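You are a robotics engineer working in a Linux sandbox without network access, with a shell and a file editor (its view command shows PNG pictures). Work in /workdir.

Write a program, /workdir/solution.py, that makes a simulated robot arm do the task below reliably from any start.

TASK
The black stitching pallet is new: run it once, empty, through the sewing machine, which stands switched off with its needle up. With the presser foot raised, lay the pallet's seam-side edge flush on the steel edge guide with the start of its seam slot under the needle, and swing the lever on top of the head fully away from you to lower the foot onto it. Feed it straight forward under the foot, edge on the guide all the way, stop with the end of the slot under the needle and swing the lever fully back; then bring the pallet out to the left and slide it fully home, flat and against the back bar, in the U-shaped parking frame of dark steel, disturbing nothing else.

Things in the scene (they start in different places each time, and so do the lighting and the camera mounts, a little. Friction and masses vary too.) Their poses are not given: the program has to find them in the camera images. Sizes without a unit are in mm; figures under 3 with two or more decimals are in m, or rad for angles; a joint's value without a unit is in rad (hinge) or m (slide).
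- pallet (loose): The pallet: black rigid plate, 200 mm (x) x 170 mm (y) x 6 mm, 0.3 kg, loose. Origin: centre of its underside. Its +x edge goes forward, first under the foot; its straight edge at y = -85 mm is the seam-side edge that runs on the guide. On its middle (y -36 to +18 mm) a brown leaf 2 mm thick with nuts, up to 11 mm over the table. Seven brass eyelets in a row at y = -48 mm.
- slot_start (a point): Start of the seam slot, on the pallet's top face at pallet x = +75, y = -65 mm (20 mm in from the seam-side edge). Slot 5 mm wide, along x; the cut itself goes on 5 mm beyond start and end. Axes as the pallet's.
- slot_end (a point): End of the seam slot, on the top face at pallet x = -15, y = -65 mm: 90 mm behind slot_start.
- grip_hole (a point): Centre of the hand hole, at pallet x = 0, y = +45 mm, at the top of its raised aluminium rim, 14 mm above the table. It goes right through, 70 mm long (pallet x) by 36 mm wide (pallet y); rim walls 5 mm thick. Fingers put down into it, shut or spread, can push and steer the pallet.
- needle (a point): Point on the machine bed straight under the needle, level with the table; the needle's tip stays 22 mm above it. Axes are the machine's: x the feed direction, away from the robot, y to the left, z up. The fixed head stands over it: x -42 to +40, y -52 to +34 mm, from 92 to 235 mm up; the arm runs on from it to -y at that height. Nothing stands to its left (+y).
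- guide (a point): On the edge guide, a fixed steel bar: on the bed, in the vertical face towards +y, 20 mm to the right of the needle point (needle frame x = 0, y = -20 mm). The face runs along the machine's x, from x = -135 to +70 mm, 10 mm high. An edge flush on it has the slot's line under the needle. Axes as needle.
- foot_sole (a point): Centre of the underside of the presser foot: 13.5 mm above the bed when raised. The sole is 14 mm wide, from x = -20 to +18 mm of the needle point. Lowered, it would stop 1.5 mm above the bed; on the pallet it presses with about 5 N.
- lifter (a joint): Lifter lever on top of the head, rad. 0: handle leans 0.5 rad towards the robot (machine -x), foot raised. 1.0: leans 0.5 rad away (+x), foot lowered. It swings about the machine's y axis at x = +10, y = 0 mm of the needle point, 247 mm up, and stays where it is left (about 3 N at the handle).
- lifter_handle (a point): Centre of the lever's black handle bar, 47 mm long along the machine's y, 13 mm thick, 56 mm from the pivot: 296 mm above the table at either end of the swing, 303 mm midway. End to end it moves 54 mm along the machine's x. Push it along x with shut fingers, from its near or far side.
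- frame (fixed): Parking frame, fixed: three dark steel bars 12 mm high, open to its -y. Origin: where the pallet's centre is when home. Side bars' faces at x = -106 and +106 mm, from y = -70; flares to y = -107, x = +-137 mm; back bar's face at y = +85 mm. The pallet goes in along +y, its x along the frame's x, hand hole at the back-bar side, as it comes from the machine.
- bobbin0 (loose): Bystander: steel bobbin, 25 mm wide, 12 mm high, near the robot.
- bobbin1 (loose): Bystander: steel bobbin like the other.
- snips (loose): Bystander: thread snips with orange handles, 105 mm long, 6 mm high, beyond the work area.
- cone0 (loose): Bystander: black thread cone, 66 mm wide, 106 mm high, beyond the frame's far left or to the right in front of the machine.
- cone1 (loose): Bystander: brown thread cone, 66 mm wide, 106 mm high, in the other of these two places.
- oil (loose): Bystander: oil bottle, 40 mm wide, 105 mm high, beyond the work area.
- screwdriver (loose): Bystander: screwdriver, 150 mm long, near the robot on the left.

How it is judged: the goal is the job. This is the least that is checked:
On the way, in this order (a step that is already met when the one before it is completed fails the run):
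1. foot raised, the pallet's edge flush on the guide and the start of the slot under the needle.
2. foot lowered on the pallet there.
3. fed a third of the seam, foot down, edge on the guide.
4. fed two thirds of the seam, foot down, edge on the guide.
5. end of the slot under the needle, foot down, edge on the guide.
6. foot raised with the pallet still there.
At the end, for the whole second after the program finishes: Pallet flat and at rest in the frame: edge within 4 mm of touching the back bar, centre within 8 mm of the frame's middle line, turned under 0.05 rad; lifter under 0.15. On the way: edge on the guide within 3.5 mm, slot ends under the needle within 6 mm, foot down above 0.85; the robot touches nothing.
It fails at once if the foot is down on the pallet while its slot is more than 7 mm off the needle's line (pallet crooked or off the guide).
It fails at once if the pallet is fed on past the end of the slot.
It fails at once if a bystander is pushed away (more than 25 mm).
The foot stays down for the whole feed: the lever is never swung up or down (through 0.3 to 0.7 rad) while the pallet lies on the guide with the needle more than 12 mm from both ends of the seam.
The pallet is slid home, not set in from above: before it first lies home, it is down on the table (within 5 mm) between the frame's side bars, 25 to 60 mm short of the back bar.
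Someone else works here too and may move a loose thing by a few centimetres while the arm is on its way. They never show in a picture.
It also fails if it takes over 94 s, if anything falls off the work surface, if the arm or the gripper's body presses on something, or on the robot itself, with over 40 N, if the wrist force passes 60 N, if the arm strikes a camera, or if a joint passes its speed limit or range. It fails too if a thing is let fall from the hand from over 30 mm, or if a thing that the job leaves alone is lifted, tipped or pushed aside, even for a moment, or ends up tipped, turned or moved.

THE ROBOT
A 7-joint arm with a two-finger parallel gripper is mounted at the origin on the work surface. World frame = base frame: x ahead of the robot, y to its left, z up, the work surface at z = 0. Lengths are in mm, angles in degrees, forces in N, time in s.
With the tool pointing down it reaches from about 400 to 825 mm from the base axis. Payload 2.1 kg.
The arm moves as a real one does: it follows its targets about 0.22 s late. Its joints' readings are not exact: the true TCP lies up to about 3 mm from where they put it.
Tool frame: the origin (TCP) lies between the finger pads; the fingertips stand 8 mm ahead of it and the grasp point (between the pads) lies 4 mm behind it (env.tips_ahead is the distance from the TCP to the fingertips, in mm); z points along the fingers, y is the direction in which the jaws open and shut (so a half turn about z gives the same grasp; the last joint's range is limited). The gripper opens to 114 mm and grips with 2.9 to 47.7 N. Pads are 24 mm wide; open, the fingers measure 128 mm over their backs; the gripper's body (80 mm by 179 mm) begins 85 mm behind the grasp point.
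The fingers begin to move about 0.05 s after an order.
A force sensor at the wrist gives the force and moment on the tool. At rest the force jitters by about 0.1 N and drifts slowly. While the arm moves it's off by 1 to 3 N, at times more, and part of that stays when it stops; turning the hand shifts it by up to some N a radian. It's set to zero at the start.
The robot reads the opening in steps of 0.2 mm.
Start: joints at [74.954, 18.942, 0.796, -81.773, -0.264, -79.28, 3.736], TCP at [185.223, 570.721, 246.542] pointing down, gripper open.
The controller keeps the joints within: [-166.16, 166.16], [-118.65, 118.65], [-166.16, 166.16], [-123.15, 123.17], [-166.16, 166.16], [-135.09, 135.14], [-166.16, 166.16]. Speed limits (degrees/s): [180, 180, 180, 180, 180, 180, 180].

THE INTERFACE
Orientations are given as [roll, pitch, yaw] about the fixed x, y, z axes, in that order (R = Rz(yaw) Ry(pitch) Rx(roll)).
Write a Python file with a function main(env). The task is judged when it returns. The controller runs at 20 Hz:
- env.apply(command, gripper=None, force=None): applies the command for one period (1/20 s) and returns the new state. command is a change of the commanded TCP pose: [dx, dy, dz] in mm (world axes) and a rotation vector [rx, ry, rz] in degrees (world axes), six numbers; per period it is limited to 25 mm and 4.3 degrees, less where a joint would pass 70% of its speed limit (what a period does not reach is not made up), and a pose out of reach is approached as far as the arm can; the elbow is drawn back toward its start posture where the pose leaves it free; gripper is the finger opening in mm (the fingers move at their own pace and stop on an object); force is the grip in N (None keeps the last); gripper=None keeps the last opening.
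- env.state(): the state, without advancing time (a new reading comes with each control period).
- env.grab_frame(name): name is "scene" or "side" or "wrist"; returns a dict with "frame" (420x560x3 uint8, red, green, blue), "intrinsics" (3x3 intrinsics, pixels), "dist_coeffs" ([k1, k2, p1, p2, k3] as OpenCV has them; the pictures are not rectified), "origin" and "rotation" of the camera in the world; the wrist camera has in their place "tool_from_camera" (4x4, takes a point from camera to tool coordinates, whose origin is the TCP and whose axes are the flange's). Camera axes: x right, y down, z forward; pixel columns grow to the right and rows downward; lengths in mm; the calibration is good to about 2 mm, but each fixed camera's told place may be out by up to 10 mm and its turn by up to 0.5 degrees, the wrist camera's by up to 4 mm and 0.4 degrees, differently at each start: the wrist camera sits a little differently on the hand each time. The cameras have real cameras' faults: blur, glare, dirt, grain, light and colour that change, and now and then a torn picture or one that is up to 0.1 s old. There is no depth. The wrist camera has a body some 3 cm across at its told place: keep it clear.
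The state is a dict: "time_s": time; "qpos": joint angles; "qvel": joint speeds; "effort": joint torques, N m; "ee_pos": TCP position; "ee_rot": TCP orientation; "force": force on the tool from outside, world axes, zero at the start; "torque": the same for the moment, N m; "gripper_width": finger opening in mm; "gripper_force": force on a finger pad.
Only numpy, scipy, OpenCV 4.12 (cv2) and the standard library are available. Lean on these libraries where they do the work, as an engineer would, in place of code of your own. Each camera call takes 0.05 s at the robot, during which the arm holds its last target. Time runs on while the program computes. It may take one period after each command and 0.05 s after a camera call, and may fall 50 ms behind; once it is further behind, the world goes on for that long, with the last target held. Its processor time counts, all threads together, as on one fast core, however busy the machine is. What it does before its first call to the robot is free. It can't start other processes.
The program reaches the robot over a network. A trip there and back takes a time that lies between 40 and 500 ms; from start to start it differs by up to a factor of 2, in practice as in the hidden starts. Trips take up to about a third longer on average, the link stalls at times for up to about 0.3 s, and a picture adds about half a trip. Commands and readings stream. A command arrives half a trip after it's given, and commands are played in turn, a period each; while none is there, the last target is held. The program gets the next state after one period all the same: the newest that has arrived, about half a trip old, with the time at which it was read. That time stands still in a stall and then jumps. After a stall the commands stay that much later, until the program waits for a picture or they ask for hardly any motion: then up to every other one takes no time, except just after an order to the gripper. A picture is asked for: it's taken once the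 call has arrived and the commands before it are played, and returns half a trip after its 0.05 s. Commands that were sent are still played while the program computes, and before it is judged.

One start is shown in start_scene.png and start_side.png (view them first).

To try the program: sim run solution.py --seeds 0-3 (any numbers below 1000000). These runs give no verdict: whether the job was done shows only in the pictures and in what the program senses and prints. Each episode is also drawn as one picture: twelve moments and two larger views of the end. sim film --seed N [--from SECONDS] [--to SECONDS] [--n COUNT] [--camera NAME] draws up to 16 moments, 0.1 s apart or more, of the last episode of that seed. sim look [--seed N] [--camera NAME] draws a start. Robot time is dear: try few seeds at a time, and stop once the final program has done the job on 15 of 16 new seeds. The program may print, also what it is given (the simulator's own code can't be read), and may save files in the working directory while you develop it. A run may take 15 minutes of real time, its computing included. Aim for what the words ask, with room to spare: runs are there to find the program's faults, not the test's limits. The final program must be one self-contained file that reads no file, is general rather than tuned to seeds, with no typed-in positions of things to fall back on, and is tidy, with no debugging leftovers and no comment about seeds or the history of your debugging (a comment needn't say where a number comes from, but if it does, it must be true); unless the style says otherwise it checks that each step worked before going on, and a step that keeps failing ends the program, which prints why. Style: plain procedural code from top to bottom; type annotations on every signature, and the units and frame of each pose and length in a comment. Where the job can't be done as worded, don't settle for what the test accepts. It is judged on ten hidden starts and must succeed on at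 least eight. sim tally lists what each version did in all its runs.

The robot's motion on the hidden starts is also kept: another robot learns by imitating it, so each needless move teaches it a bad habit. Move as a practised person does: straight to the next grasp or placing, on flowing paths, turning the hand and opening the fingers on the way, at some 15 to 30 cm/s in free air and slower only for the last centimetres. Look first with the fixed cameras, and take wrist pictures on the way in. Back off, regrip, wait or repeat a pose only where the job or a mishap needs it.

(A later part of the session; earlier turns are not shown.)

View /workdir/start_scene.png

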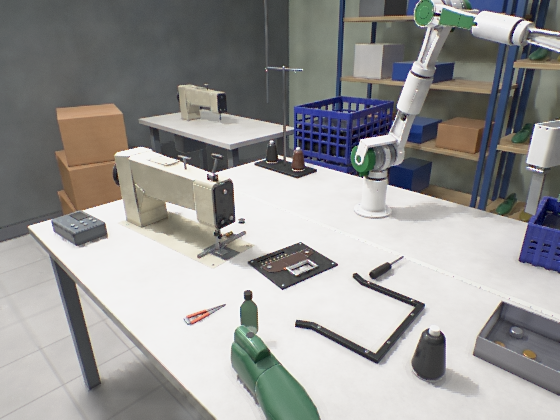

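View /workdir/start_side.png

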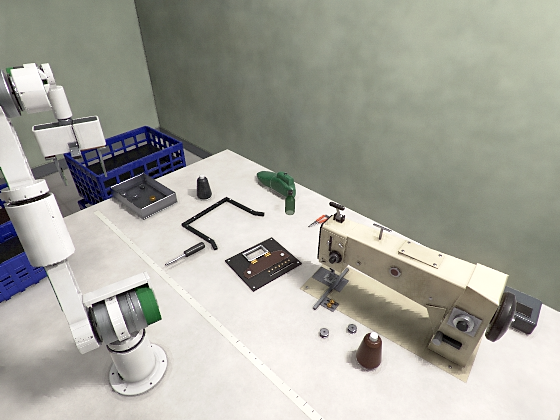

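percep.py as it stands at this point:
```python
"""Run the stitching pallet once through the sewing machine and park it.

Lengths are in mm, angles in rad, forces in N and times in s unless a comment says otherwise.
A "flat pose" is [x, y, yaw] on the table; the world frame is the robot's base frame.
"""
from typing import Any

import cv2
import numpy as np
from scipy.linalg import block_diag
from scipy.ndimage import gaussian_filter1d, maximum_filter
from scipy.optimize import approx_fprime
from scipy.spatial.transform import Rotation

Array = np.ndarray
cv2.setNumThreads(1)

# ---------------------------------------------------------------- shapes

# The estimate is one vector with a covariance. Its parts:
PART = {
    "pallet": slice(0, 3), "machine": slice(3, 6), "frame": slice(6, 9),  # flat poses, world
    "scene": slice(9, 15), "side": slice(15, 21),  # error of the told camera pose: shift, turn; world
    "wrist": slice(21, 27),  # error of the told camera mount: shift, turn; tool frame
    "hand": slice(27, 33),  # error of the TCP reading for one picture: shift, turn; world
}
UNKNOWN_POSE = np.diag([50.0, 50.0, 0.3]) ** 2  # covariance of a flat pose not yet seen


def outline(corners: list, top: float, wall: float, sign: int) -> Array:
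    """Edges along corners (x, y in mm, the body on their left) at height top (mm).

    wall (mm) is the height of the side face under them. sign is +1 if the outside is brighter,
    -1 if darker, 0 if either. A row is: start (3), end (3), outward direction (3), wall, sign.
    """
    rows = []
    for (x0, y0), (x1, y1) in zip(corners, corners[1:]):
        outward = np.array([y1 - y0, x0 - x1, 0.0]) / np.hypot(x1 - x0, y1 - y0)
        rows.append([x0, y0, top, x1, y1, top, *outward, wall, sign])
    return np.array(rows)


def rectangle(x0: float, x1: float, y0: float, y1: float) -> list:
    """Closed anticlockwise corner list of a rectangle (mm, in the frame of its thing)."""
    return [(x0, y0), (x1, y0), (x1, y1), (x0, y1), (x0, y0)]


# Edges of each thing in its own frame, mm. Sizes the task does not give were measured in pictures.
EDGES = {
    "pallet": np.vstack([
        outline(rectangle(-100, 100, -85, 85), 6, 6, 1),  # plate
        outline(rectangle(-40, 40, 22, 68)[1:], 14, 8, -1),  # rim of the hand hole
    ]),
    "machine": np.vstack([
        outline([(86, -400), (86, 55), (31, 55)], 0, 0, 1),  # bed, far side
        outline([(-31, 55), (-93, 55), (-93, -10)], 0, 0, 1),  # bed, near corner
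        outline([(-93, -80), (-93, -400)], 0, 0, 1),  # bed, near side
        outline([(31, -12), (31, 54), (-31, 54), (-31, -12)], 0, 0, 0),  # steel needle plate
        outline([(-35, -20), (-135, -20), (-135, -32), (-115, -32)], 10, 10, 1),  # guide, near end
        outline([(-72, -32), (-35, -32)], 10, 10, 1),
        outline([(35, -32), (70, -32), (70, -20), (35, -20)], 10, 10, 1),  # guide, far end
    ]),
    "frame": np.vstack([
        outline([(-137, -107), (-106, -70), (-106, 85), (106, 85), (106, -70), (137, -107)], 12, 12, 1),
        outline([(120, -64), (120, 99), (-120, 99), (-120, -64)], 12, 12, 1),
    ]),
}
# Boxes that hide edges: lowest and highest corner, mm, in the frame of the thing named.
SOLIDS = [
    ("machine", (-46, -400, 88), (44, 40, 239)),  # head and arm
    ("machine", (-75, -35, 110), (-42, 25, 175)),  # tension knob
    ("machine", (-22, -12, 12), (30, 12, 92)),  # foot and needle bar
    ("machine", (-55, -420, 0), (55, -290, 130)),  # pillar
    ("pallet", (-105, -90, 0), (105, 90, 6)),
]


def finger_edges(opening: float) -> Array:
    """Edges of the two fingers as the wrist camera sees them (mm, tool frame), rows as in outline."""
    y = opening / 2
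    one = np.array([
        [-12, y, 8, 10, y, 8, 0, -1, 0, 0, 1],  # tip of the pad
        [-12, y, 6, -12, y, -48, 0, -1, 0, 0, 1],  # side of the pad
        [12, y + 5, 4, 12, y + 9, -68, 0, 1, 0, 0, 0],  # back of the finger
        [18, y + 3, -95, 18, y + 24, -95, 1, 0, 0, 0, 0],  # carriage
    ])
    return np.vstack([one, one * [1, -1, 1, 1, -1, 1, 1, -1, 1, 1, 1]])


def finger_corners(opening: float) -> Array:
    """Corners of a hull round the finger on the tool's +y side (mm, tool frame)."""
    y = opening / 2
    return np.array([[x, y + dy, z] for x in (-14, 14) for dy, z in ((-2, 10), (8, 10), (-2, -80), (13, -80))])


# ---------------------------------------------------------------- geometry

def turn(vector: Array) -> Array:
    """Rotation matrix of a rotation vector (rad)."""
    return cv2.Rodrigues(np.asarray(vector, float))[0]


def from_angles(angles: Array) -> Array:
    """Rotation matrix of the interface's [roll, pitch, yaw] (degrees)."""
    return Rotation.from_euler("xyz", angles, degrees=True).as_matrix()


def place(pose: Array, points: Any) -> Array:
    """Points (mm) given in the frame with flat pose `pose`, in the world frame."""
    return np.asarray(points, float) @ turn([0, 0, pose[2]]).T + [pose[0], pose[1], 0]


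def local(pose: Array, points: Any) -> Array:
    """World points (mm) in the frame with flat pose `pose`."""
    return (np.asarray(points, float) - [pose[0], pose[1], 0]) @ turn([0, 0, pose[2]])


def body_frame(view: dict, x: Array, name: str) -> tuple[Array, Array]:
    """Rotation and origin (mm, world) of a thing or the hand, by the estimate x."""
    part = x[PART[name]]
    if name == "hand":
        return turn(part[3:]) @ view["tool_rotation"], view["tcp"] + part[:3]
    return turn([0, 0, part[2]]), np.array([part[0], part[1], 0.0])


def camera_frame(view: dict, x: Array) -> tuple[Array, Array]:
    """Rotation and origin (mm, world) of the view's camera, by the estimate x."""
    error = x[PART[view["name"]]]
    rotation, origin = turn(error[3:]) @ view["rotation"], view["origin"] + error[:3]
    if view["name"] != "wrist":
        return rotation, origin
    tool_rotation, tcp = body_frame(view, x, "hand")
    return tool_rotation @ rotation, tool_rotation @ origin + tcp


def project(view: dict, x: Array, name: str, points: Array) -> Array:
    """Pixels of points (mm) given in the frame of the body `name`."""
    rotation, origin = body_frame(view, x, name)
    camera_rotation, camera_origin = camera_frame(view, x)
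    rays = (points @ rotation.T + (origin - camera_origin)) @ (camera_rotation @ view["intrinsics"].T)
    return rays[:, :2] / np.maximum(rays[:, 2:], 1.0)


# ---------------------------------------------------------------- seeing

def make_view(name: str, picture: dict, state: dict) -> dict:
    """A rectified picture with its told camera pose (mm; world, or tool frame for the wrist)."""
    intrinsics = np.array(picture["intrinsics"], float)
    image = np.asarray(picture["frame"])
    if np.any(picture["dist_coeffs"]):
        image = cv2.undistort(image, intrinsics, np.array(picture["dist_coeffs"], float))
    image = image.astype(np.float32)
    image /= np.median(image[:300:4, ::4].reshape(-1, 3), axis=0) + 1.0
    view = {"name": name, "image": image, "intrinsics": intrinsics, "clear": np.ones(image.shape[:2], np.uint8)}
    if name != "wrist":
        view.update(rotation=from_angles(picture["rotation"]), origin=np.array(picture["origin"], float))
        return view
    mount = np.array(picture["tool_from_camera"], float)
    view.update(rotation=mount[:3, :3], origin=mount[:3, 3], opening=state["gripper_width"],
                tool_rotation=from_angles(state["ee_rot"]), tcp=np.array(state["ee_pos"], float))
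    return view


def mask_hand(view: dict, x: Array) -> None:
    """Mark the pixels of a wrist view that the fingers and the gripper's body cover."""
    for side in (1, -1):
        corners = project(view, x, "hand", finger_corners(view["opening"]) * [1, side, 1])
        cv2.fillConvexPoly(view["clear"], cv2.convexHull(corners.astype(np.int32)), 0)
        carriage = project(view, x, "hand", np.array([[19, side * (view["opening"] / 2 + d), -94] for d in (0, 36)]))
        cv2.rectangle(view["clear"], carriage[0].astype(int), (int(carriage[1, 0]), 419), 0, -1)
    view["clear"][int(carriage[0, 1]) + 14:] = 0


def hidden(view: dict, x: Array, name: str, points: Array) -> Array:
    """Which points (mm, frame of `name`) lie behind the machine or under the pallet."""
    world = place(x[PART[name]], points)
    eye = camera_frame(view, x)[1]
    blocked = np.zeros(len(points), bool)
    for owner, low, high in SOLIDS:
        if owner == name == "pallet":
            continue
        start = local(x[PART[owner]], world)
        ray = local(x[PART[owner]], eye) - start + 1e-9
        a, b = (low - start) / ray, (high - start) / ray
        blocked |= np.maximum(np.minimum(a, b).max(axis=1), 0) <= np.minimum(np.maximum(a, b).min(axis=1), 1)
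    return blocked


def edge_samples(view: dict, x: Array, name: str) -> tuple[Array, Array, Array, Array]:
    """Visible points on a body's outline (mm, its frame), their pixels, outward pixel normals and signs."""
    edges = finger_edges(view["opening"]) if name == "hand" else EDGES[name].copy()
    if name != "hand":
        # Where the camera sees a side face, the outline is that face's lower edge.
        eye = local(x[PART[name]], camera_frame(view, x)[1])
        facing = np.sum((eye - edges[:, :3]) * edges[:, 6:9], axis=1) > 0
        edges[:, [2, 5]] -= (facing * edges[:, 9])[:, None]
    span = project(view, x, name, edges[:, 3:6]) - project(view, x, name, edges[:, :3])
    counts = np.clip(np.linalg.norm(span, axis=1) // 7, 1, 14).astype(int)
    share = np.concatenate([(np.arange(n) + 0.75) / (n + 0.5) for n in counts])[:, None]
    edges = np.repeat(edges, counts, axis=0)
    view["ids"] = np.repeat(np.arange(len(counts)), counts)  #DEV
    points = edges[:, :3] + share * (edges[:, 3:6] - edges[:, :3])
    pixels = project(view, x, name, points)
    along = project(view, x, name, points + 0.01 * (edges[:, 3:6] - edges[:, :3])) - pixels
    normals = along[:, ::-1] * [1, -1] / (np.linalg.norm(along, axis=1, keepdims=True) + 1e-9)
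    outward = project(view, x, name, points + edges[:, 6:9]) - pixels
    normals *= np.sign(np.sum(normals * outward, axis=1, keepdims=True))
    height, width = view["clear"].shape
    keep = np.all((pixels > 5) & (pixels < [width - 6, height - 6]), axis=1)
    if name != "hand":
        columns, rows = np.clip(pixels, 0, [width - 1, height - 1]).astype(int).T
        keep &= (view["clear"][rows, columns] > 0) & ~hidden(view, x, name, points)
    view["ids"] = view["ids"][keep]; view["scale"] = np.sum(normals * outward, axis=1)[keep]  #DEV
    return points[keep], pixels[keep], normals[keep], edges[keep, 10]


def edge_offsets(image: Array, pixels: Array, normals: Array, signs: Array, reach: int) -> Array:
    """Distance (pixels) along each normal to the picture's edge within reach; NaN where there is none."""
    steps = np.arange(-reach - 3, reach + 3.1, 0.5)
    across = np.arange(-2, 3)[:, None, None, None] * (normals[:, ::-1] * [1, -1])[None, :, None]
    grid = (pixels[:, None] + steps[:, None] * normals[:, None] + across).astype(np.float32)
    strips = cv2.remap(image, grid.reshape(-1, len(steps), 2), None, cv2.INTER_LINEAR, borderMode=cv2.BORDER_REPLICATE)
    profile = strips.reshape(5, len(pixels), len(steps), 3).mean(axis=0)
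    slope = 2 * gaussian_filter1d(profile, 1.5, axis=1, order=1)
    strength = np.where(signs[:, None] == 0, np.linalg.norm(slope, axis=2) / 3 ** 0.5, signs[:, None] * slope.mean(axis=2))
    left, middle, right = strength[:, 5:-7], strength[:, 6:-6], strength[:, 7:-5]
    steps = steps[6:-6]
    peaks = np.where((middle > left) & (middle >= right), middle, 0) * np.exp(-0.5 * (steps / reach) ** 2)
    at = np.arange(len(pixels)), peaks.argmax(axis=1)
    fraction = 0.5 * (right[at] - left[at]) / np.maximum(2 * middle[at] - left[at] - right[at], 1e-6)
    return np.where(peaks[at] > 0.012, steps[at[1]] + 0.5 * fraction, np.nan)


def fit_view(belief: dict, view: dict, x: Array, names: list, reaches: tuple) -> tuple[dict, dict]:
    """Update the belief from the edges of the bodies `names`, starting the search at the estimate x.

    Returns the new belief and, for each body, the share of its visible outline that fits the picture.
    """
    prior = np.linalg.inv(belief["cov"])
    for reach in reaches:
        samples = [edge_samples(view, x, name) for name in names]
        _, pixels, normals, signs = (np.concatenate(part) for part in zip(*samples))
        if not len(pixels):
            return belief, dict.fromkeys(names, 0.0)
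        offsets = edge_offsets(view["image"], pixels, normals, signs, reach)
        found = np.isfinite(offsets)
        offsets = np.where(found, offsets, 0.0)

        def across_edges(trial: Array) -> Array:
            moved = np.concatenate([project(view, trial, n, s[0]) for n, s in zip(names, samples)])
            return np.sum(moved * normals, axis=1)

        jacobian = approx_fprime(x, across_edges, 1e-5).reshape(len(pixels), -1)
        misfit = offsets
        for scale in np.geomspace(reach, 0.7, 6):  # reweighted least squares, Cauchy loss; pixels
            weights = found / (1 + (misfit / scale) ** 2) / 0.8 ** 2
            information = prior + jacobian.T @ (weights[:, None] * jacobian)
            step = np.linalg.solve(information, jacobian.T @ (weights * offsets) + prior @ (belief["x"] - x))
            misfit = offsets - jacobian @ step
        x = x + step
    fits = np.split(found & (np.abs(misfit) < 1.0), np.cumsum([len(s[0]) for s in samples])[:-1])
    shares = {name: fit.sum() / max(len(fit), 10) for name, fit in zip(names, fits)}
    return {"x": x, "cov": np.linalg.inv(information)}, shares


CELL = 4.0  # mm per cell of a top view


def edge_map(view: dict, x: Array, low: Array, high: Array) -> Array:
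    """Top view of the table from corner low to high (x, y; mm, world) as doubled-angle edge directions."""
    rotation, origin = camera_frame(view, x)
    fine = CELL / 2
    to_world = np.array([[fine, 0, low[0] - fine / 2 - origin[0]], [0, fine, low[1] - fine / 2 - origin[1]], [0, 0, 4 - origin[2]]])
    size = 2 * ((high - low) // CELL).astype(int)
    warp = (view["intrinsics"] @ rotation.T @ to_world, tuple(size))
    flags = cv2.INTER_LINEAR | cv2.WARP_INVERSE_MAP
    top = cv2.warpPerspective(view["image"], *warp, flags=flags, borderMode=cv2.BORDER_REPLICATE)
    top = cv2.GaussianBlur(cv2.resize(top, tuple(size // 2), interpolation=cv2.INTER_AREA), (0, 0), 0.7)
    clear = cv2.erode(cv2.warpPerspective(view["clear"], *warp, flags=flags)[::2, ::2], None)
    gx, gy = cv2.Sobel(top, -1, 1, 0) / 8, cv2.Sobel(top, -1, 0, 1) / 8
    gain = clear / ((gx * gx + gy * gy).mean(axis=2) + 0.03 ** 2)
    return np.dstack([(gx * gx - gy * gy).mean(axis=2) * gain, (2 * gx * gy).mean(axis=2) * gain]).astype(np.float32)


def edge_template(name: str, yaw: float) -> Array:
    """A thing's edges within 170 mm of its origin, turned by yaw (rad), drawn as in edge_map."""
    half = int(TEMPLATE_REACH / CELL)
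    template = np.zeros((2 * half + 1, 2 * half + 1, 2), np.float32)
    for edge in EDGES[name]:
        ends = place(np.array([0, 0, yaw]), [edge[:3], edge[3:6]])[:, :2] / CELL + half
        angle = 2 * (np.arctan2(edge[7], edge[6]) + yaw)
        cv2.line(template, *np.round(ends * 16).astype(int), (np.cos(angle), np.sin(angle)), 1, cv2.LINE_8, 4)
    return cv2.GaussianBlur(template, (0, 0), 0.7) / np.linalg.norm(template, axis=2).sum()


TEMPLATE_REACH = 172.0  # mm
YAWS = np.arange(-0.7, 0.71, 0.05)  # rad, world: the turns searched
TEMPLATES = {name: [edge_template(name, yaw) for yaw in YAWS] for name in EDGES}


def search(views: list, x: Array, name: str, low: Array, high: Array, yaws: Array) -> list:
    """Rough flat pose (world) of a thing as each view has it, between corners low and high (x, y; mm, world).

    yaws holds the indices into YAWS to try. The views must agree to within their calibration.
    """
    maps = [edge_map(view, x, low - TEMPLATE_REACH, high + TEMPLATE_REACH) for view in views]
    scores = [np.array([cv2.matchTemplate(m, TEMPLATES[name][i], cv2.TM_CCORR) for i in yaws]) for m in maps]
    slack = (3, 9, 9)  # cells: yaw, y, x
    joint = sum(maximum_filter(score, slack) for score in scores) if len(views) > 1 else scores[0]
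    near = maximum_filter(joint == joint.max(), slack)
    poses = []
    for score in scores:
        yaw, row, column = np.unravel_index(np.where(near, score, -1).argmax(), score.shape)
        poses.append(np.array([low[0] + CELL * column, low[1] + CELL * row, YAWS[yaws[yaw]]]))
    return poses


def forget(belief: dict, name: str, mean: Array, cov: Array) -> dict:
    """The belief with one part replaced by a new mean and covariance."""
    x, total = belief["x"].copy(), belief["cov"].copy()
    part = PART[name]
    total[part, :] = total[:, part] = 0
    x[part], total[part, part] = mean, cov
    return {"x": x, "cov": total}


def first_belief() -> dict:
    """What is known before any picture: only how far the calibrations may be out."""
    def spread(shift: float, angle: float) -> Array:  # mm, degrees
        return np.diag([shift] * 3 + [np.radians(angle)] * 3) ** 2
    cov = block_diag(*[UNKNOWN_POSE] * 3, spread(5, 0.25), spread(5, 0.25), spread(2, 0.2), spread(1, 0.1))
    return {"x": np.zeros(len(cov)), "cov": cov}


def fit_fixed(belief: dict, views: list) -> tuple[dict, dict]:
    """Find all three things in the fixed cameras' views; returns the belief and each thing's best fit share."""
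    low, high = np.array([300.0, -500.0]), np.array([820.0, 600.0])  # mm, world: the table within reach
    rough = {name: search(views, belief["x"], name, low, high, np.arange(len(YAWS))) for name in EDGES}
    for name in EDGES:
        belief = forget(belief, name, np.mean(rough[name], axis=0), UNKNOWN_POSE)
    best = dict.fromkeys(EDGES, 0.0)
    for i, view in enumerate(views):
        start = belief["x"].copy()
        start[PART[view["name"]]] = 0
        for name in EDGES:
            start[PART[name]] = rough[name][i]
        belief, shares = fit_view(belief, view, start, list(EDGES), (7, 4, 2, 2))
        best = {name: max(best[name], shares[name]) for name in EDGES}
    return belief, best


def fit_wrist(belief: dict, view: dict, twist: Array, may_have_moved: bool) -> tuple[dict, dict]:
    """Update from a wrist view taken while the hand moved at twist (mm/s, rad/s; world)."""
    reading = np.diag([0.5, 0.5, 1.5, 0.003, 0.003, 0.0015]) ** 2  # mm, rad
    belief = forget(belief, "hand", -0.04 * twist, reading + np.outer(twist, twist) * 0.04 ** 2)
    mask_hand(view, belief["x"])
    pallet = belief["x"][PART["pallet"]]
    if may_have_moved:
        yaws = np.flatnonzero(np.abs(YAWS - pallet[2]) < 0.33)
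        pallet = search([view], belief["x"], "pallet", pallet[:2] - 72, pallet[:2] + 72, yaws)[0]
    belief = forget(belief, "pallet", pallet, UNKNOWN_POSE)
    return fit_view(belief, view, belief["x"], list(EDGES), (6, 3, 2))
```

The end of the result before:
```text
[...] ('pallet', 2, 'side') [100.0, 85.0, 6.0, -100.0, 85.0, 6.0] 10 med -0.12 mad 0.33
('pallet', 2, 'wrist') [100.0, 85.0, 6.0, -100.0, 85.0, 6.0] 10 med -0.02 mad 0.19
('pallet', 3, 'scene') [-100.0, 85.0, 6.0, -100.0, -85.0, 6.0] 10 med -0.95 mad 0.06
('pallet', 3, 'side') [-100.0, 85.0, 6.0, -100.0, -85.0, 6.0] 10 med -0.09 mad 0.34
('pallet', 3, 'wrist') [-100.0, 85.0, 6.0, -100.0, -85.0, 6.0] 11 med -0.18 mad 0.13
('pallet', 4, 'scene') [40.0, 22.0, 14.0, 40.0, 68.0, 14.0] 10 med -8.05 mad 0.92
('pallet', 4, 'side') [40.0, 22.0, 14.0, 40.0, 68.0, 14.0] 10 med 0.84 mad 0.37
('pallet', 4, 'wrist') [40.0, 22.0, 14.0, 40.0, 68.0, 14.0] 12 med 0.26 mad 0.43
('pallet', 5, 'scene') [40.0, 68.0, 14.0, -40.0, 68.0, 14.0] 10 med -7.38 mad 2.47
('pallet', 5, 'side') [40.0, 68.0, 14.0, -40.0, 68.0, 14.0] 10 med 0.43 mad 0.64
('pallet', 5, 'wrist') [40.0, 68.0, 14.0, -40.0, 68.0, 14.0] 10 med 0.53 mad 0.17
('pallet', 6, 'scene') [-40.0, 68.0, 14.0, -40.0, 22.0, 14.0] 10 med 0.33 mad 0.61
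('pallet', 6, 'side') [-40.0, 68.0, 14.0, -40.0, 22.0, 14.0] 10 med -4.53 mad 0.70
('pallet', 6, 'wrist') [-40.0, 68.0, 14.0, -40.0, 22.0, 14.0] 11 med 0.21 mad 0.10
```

```bash
cd /workdir; sed -i 's/^from scipy.linalg import block_diag/from scipy.interpolate import BSpline\nfrom scipy.linalg import block_diag/' percep.py
cat > motion.py <<'E'


# ---------------------------------------------------------------- moving
# A "hand pose" is [x, y, z, yaw, tilt]: the TCP in the world (mm), the direction in which the jaws
# open (rad from world x, the camera on its left), and the fingers' lean away from the camera (rad).

PERIOD = 0.05  # s
START_TCP = (185.223, 570.721, 246.542)  # mm, world: the controller's first target
TURN_RADIUS = 250.0  # mm of path that one rad of turning counts for
ACCELERATION = 650.0  # mm/s^2
AIR_SPEED, SLIDE_SPEED, FEED_SPEED = 280.0, 170.0, 70.0  # mm/s
PASSING_SPEED = 60.0  # mm/s, where a picture is taken on the way


class Failure(Exception):
    """A step of the job could not be done."""


def hand_rotation(pose: Array) -> Rotation:
    """Orientation of the tool (world) for a hand pose."""
    return Rotation.from_euler("xyz", [np.pi, pose[4], pose[3] + np.pi / 2])


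def hand_pose(flat: Array, point: Any) -> Array:
    """Upright hand pose at a point (mm) of the frame with flat pose `flat`, jaws along its x."""
    return np.array([*place(flat, point), flat[2], 0.0])


def command(robot: dict, pose: Array) -> dict:
    """Make a hand pose the target for one period; returns the new state."""
    rotation = (hand_rotation(pose) * hand_rotation(robot["target"]).inv()).as_rotvec(degrees=True)
    state = robot["env"].apply(np.r_[pose[:3] - robot["target"][:3], rotation],
                               gripper=robot["opening"], force=robot["grip"])
    robot["target"] = pose
    robot["states"].append(state)
    return state


def felt_force(robot: dict) -> Array:
    """Force on the tool (N, world) over the last three readings."""
    return np.mean([state["force"] for state in robot["states"][-3:]], axis=0)


def timed_path(controls: Array, speed: float, first: float, last: float) -> Array:
    """Hand poses, one a period, along the smooth curve with these control poses. Speeds in mm/s."""
    degree = min(2, len(controls) - 1)
    knots = np.r_[[0] * degree, np.linspace(0, 1, len(controls) - degree + 1), [1] * degree]
    poses = BSpline(knots, controls, degree)(np.linspace(0, 1, 200))
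    steps = np.linalg.norm(np.diff(poses, axis=0) * [1, 1, 1, TURN_RADIUS, TURN_RADIUS], axis=1) + 1e-6
    done = np.cumsum(steps) - steps / 2
    speeds = np.minimum(speed, np.sqrt(np.minimum(first ** 2 + 2 * ACCELERATION * done,
                                                  last ** 2 + 1.2 * ACCELERATION * (steps.sum() - done))))
    times = np.r_[0, np.cumsum(steps / speeds)]
    ticks = np.linspace(0, times[-1], int(np.ceil(times[-1] / PERIOD)) + 1)[1:]
    return np.column_stack([np.interp(ticks, times, column) for column in poses.T])


def move(robot: dict, controls: list, speed: float, last: float = 0.0, limit: float = 30.0) -> bool:
    """Move along a curve to the last of the control poses, ending at speed `last` (mm/s).

    If the force changes by more than limit (N), the hand stays where it is and False is returned.
    """
    before = felt_force(robot)
    path = timed_path(np.array([robot["target"], *controls]), speed, robot["speed"], last)
    robot["speed"] = last
    for pose in path:
        state = command(robot, pose)
        if np.linalg.norm(state["force"] - before) > limit:
            halt(robot)
            return False
    return True


def halt(robot: dict) -> None:
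    """Bring the target back to where the hand is."""
    goal = np.r_[robot["states"][-1]["ee_pos"], robot["target"][3:]]
    count = int(np.linalg.norm(goal[:3] - robot["target"][:3]) // 15) + 1
    for pose in np.linspace(robot["target"], goal, count + 1)[1:]:
        command(robot, pose)
    robot["speed"] = 0.0


def travel(robot: dict, controls: list, speed: float, last: float = 0.0) -> None:
    """Move along a curve on which nothing should be in the way."""
    if not move(robot, controls, speed, last):
        raise Failure("the hand or the pallet ran into something")


def hand_twist(robot: dict) -> Array:
    """Velocity of the hand (mm/s, rad/s; world) from the latest readings."""
    new = robot["states"][-1]
    old = next((s for s in reversed(robot["states"]) if s["time_s"] < new["time_s"] - 0.07), None)
    if old is None:
        return np.zeros(6)
    rotation = Rotation.from_matrix(from_angles(new["ee_rot"]) @ from_angles(old["ee_rot"]).T).as_rotvec()
    return np.r_[np.subtract(new["ee_pos"], old["ee_pos"]), rotation] / (new["time_s"] - old["time_s"])


def settle(robot: dict, speed: float = 5.0) -> None:
    """Hold the target until the hand has caught up with it and moves slower than speed (mm/s)."""
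    for count in range(40):
        state = command(robot, robot["target"])
        near = np.linalg.norm(state["ee_pos"] - robot["target"][:3]) < 4.0
        fresh = state["time_s"] > robot["states"][-2]["time_s"]
        if count >= 2 and near and fresh and np.linalg.norm(hand_twist(robot)[:3]) < speed:
            return


def take_view(robot: dict, name: str) -> dict:
    """Take a picture with the named camera."""
    picture = robot["env"].grab_frame(name)
    robot["states"].append(robot["env"].state())
    return make_view(name, picture, robot["states"][-1])


def estimate(robot: dict, name: str) -> Array:
    """Best flat pose (world) of the pallet, the machine or the frame."""
    return robot["belief"]["x"][PART[name]].copy()


def relative(outer: Array, inner: Array) -> Array:
    """The flat pose `inner` in the frame of the flat pose `outer`."""
    return np.array([*local(outer, [inner[0], inner[1], 0])[:2], inner[2] - outer[2]])


def compose(outer: Array, inner: Any) -> Array:
    """World flat pose of the flat pose `inner`, given in the frame of `outer`."""
    return np.array([*place(outer, [inner[0], inner[1], 0])[:2], outer[2] + inner[2]])


def look(robot: dict, needed: list, expected: Array | None = None) -> None:
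    """Refine the estimate with a wrist picture in which the things `needed` must be found.

    expected is the pallet's flat pose (world) if the hand has put it there; otherwise it is searched for.
    """
    if expected is not None:
        robot["belief"] = forget(robot["belief"], "pallet", expected, UNKNOWN_POSE)
    for attempt in range(4):
        view = take_view(robot, "wrist")
        belief, shares = fit_wrist(robot["belief"], view, hand_twist(robot), expected is None or attempt > 0)
        print("look", round(robot["states"][-1]["time_s"], 2), {k: round(float(v), 2) for k, v in shares.items()}, belief["x"][:9].round(3), "hand", belief["x"][27:30].round(1), "v", hand_twist(robot)[:3].round(0))  #DEV
        if all(shares[name] > 0.5 for name in needed):
            robot["belief"] = belief
            return
        settle(robot)
    raise Failure(f"the wrist camera cannot make out the {' and the '.join(needed)}")


# ---------------------------------------------------------------- the job

HOLE = (0.0, 45.0)  # mm, pallet frame
GRIP_HEIGHT, HOVER_HEIGHT = 13.0, 55.0  # mm: TCP over the table, in the hole and just above it
ENTRY_OPENING, SPREAD_OPENING = 40.0, 70.0  # mm
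SEAM_START, SEAM_END = (-75.0, 65.0, 0.0), (15.0, 65.0, 0.0)  # flat poses of the pallet, machine frame
LEVER_Y, LEVER_HEIGHT = 17.0, 295.0  # mm, machine frame: TCP beside the stem, fingertips below the handle
LEVER_PIVOT_X, LEVER_THROW, LEVER_CONTACT = 10.0, 26.8, 12.5  # mm along machine x; the last is TCP to handle centre


def survey(robot: dict) -> None:
    """Find the things with the fixed cameras, and the wrist camera's true mount from the fingers."""
    for _ in range(3):
        views = [take_view(robot, name) for name in ("scene", "side", "wrist")]
        belief, shares = fit_fixed(first_belief(), views[:2])
        belief, hand = fit_view(belief, views[2], belief["x"], ["hand"], (10, 5, 3, 2))
        print("survey", shares, hand, belief["x"][:9].round(3), belief["x"][21:24].round(2))  #DEV
        if min(shares.values()) > 0.7 and hand["hand"] > 0.5:
            robot["belief"] = belief
            return
    raise Failure(f"the cameras cannot make out the scene (shares of outline found: {shares | hand})")


def over_hole(robot: dict, height: float) -> Array:
    """Hand pose over the pallet's hand hole with the TCP at this height (mm)."""
    return hand_pose(estimate(robot, "pallet"), [*HOLE, height])


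def approach_pallet(robot: dict) -> None:
    """Come in over the pallet, the hand leaning so that the camera sees pallet and machine together."""
    lookout = hand_pose(estimate(robot, "machine"), [0, 0, 170])
    lookout[:2] = over_hole(robot, 0)[:2]
    lookout[0] += 0.5 * (estimate(robot, "machine")[0] - 30 - lookout[0])
    lookout[4] = np.radians(18)
    bend = np.r_[lookout[0], lookout[1] + 150, 240, lookout[3:]]
    travel(robot, [bend, lookout], AIR_SPEED, PASSING_SPEED)
    look(robot, ["pallet", "machine"])
    robot["opening"] = ENTRY_OPENING
    travel(robot, [over_hole(robot, 110), over_hole(robot, HOVER_HEIGHT)], AIR_SPEED, PASSING_SPEED)


def wait_for_fingers(robot: dict, at_least: float, at_most: float) -> float:
    """Hold still until the fingers have stopped between these openings (mm), or time is up; returns the opening."""
    for _ in range(30):
        before = robot["states"][-1]
        state = command(robot, robot["target"])
        still = state["time_s"] > before["time_s"] and abs(state["gripper_width"] - before["gripper_width"]) < 0.5
        if still and at_least < state["gripper_width"] < at_most:
            break
    return state["gripper_width"]


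def take_pallet(robot: dict) -> None:
    """From just above the hand hole, put the fingers in and spread them; notes how the hand holds the pallet."""
    for _ in range(3):
        look(robot, ["pallet"])
        inside = over_hole(robot, GRIP_HEIGHT)
        if move(robot, [over_hole(robot, 35), over_hole(robot, 30), inside], 120, limit=8):
            settle(robot, 20)
            robot["opening"] = SPREAD_OPENING
            opening = wait_for_fingers(robot, 50, SPREAD_OPENING + 1)
            print("spread", opening, felt_force(robot).round(1))  #DEV
            if 50 < opening < 62:
                look(robot, ["pallet"], compose(inside[[0, 1, 3]], [0, -HOLE[1], 0]))
                reading = robot["states"][-1]
                hand = np.r_[reading["ee_pos"][:2], np.radians(reading["ee_rot"][2] - 90)]
                robot["hold"] = relative(estimate(robot, "pallet"), hand)
                print("hold", robot["hold"].round(4))  #DEV
                return
        release(robot)
        travel(robot, [np.r_[robot["target"][:2], HOVER_HEIGHT + 30, robot["target"][3:]]], AIR_SPEED)
    raise Failure("the fingers do not get hold of the pallet's hand hole")


def release(robot: dict, opening: float = ENTRY_OPENING) -> None:
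    """Close the fingers to this opening (mm), waiting only until they are off the hole's walls."""
    robot["opening"] = opening
    for _ in range(30):
        if command(robot, robot["target"])["gripper_width"] < 52:
            return
    raise Failure("the fingers do not close")


def holding_at(robot: dict, base: Array, flat: Any) -> Array:
    """Hand pose that puts the held pallet at the flat pose `flat` in the frame of the flat pose `base`."""
    return hand_pose(compose(compose(base, flat), robot["hold"]), [0, 0, GRIP_HEIGHT])


def press_home(robot: dict, direction: Array, free: Array, wanted: float, steps: int) -> bool:
    """Creep on along direction (world) until a stop pushes back `wanted` (N) more than the force `free`."""
    for _ in range(steps):
        settle(robot)
        print("press", round(robot["states"][-1]["time_s"], 2), ((free - felt_force(robot)) @ direction).round(1), felt_force(robot).round(1), (robot["states"][-1]["ee_pos"] - robot["target"][:3]).round(2))  #DEV
        if (free - felt_force(robot)) @ direction > wanted:
            return True
        command(robot, robot["target"] + np.r_[1.2 * direction, 0, 0])
    return False


def lay_on_guide(robot: dict) -> None:
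    """Slide the held pallet sideways on to the guide, with the start of the slot under the needle."""
    machine, free = estimate(robot, "machine"), felt_force(robot)
    x, y, _ = SEAM_START
    gap = relative(machine, estimate(robot, "pallet"))[1] - y
    travel(robot, [holding_at(robot, machine, [x, y + min(gap, 60), 0]), holding_at(robot, machine, [x, y + 10, 0])], SLIDE_SPEED, 35)
    travel(robot, [holding_at(robot, machine, [x, y - 1.0, 0])], 35)
    if not press_home(robot, turn([0, 0, machine[2]]) @ [0, -1, 0], free, 5.0, 6):
        raise Failure("the pallet does not meet the edge guide")


def go_to_lever(robot: dict, side: int, pallet: Any) -> Array:
    """Leave the pallet, which should be at the flat pose `pallet` (machine frame), for the lever's near
    (side -1) or far (+1) side. Returns how far the pallet is off that pose."""
    machine = estimate(robot, "machine")
    release(robot, 0.0)
    x = LEVER_PIVOT_X + side * (LEVER_THROW + LEVER_CONTACT + 12)
    rise = np.r_[robot["target"][:2], 110, robot["target"][3:]]
    travel(robot, [rise, hand_pose(machine, [x, 105, LEVER_HEIGHT]), hand_pose(machine, [x, LEVER_Y, LEVER_HEIGHT])], AIR_SPEED)
    settle(robot, 40)
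    look(robot, ["pallet", "machine"], compose(machine, pallet))
    print("off", (relative(estimate(robot, "machine"), estimate(robot, "pallet")) - pallet).round(4))  #DEV
    return relative(estimate(robot, "machine"), estimate(robot, "pallet")) - pallet


def swing_lever(robot: dict, way: int) -> None:
    """Push the lever with shut fingers to its stop, away from the robot (way +1) or back (-1)."""
    machine, free = estimate(robot, "machine"), felt_force(robot)
    end = LEVER_PIVOT_X + way * (LEVER_THROW - LEVER_CONTACT + 0.5)
    travel(robot, [hand_pose(machine, [end, LEVER_Y, LEVER_HEIGHT])], 90)
    if not press_home(robot, turn([0, 0, machine[2]]) @ [way, 0, 0], free, 6.0, 6):
        raise Failure("the lever does not reach its stop")
    print("lever", local(machine, robot["states"][-1]["ee_pos"]).round(1), end)  #DEV


def return_to_hole(robot: dict, way: int) -> None:
    """From the lever, last pushed the way given (+1 away, -1 back), come down to just above the hand hole."""
    machine = estimate(robot, "machine")
    x = local(machine, robot["target"][:3])[0] - 14 * way
    robot["opening"] = 0.0
    travel(robot, [hand_pose(machine, [x, 45, LEVER_HEIGHT]), over_hole(robot, 275), over_hole(robot, 170)], AIR_SPEED, AIR_SPEED)
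    robot["opening"] = ENTRY_OPENING
    travel(robot, [over_hole(robot, HOVER_HEIGHT)], AIR_SPEED, PASSING_SPEED)


def feed(robot: dict) -> None:
    """Feed the held pallet along the guide until the end of the slot is under the needle."""
    machine = estimate(robot, "machine")
    y = relative(machine, estimate(robot, "pallet"))[1]
    travel(robot, [holding_at(robot, machine, [SEAM_END[0], y - 0.8, 0])], FEED_SPEED)
    settle(robot)
    print("fed", felt_force(robot).round(1))  #DEV


def park(robot: dict) -> None:
    """Draw the held pallet out to the left and slide it into the frame up to the back bar."""
    machine, frame, free = estimate(robot, "machine"), estimate(robot, "frame"), felt_force(robot)
    x, y, _ = relative(machine, estimate(robot, "pallet"))
    mouth = holding_at(robot, frame, [0, -200, 0])
    travel(robot, [holding_at(robot, machine, [x - 15, y + 30, 0]), holding_at(robot, frame, [0, -330, 0]), mouth,
                   holding_at(robot, frame, [0, -12, 0])], SLIDE_SPEED, 35)
    travel(robot, [holding_at(robot, frame, [0, 1.0, 0])], 35)
    if not press_home(robot, turn([0, 0, frame[2]]) @ [0, 1, 0], free, 5.0, 8):
        raise Failure("the pallet does not meet the frame's back bar")
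    release(robot)
    travel(robot, [np.r_[robot["target"][:2], 90, robot["target"][3:]]], AIR_SPEED)
    settle(robot, 20)
    look(robot, ["pallet", "frame"], frame)
    print("home", relative(estimate(robot, "frame"), estimate(robot, "pallet")).round(3))  #DEV


def main(env: Any) -> None:
    """Do the job; prints why if it has to stop."""
    state = env.state()
    robot = {"env": env, "states": [state], "speed": 0.0, "opening": None, "grip": 15.0,
             "target": np.array([*START_TCP, np.radians(state["ee_rot"][2] - 90), 0.0])}
    try:
        survey(robot)
        approach_pallet(robot)
        take_pallet(robot)
        lay_on_guide(robot)
        go_to_lever(robot, -1, SEAM_START)
        swing_lever(robot, 1)
        return_to_hole(robot, 1)
        take_pallet(robot)
        feed(robot)
        go_to_lever(robot, 1, SEAM_END)
        swing_lever(robot, -1)
        return_to_hole(robot, -1)
        take_pallet(robot)
        park(robot)
    except Failure as failure:
        print(f"Stopped: {failure}.")
E
cat > wrap.py <<'E'

import pickle as _p, os as _o
np.set_printoptions(suppress=True,linewidth=200)
_main=main
class _E:
    def __init__(s,e): s.e=e; s.log=[]; s.pics=[]; s.c=np.array(START_TCP); s.tips_ahead=e.tips_ahead
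    def state(s): return s.e.state()
    def apply(s,c,gripper=None,force=None):
        st=s.e.apply(c,gripper=gripper,force=force); s.c=s.c+c[:3]; s.log.append((s.c,gripper,st)); return st
    def grab_frame(s,n):
        f=s.e.grab_frame(n); s.pics.append((n,f,s.e.state(),len(s.log))); return f
def main(env):
    e=_E(env)
    try: _main(e)
    finally:
        o=e.pics[0][1]['origin']; n='/workdir/data/r_%d_%d.pkl'%(round(o[0]*10),round(o[1]*10))
        print(n); _p.dump({'log':e.log,'pics':e.pics},open(n,'wb'))
E
cat percep.py motion.py wrap.py > devrun.py; sim run devrun.py --seeds 0
```

```text
seed 0: ran (34.42 s, 1.07 s of it while the program computed)
  peaks (forces smoothed over 0.04 s; joint_speed as a share of its limit): {'wrist_N': 20.56, 'joint_speed': 0.29}
  printed:
    survey {'pallet': np.float64(0.9642857142857143), 'machine': np.float64(0.9333333333333333), 'frame': np.float64(0.967741935483871)} {'hand': np.float64(0.8035714285714286)} [ 515.633   45.984    0.144  602.591 -188.008   -0.162  538.484  351.287   -0.153] [-0.72 -1.07  0.84]
    look 4.15 {'pallet': 1.0, 'machine': 0.97, 'frame': 0.36} [ 520.805   45.658    0.148  608.414 -190.161   -0.161  542.605  348.212   -0.152] hand [-1.3 10.2  5.3] v [  14. -118.  -57.]
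    look 5.27 {'pallet': 0.91, 'machine': 0.0, 'frame': 0.29} [ 522.312   44.375    0.149  608.641 -190.452   -0.161  542.801  347.877   -0.152] hand [ 0.8 -0.2  9.5] v [ -10.    2. -111.]
    spread 56.111999999999995 [-1.   0.1  0. ]
    look 6.53 {'pallet': 0.96, 'machine': 0.0, 'frame': 0.27} [ 522.292   44.25     0.152  608.846 -190.717   -0.161  543.075  347.678   -0.152] hand [-0.2  0.   1.4] v [ 0.  0. -0.]
    hold [ 0.5967 45.2353 -0.0055]
    press 10.23 4.1 [-0.9  4.3  8.8] [2.07 5.63 0.  ]
    press 12.28 4.5 [-0.6  4.6  8.9] [2.33 6.03 0.01]
    press 14.33 4.6 [-0.3  4.7  8.9] [2.55 6.26 0.01]
    press 16.38 4.8 [-0.2  4.9  8.8] [2.69 6.47 0.01]
    press 18.43 5.4 [0.  5.5 8.8] [2.86 7.26 0.02]
    look 20.85 {'pallet': 0.94, 'machine': 0.5, 'frame': 0.0} [ 544.475 -115.053   -0.152  608.549 -190.466   -0.161  543.042  347.829   -0.153] hand [0.1 0.4 0.4] v [ -1. -12.   1.]
    look 21.12 {'pallet': 0.96, 'machine': 0.6, 'frame': 0.0} [ 545.031 -115.138   -0.151  608.388 -190.067   -0.161  543.031  348.059   -0.153] hand [ 0.1 -0.1  0.1] v [ 1.  0. -0.]
    off [ 0.4568 -1.1901  0.0097]
    press 22.52 4.4 [-4.8  1.1 -2. ] [-0.87  0.46 -0.48]
    press 22.72 5.4 [-5.8  1.2 -2.1] [-2.03  0.63 -0.48]
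    press 22.92 6.6 [-7.   1.9 -1.7] [-3.18  0.81 -0.49]
    lever [ 23.9  17.3 294.5] 24.8
    look 24.68 {'pallet': 1.0, 'machine': 0.8, 'frame': 0.0} [ 545.375 -114.325   -0.151  608.804 -189.209   -0.16   543.104  348.445   -0.153] hand [ 1.3  0.4 22. ] v [  -9.   -4. -134.]
    spread 56.111999999999995 [-0.5  0.2  0.6]
    look 25.95 {'pallet': 0.96, 'machine': 0.8, 'frame': 0.0} [ 545.242 -114.608   -0.152  608.859 -188.782   -0.159  543.103  348.634   -0.154] hand [-0.  -0.3  1.5] v [-0. -0. -0.]
    hold [ 0.2775 45.3145 -0.0009]
    fed [-10.8   4.5  12.5]
    look 32.13 {'pallet': 1.0, 'machine': 0.2, 'frame': 0.0} [ 624.784 -123.992   -0.2    608.696 -188.731   -0.159  543.122  348.703   -0.154] hand [ 0.1  0.2 -0.1] v [-0. -5.  0.]
    look 32.4 {'pallet': 1.0, 'machine': 0.2, 'frame': 0.0} [ 624.773 -124.256   -0.2    608.719 -188.719   -0.159  543.104  348.701   -0.154] hand [0.1 0.  0.1] v [-0. -2. -0.]
    look 32.67 {'pallet': 0.98, 'machine': 0.2, 'frame': 0.0} [ 624.808 -124.332   -0.2    608.73  -188.723   -0.159  543.107  348.696   -0.154] hand [ 0.1  0.  -0.1] v [ 0. -1. -0.]
    look 32.92 {'pallet': 0.98, 'machine': 0.2, 'frame': 0.0} [ 624.919 -124.307   -0.199  608.687 -188.71    -0.159  543.103  348.713   -0.154] hand [ 0.1 -0.  -0. ] v [ 0. -0. -0.]
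    Stopped: the wrist camera cannot make out the pallet and the machine.
    /workdir/data/r_12217_7284.pkl
seed 0 drawn, picture: /workdir/pics/film_12_0.png
1 run
```

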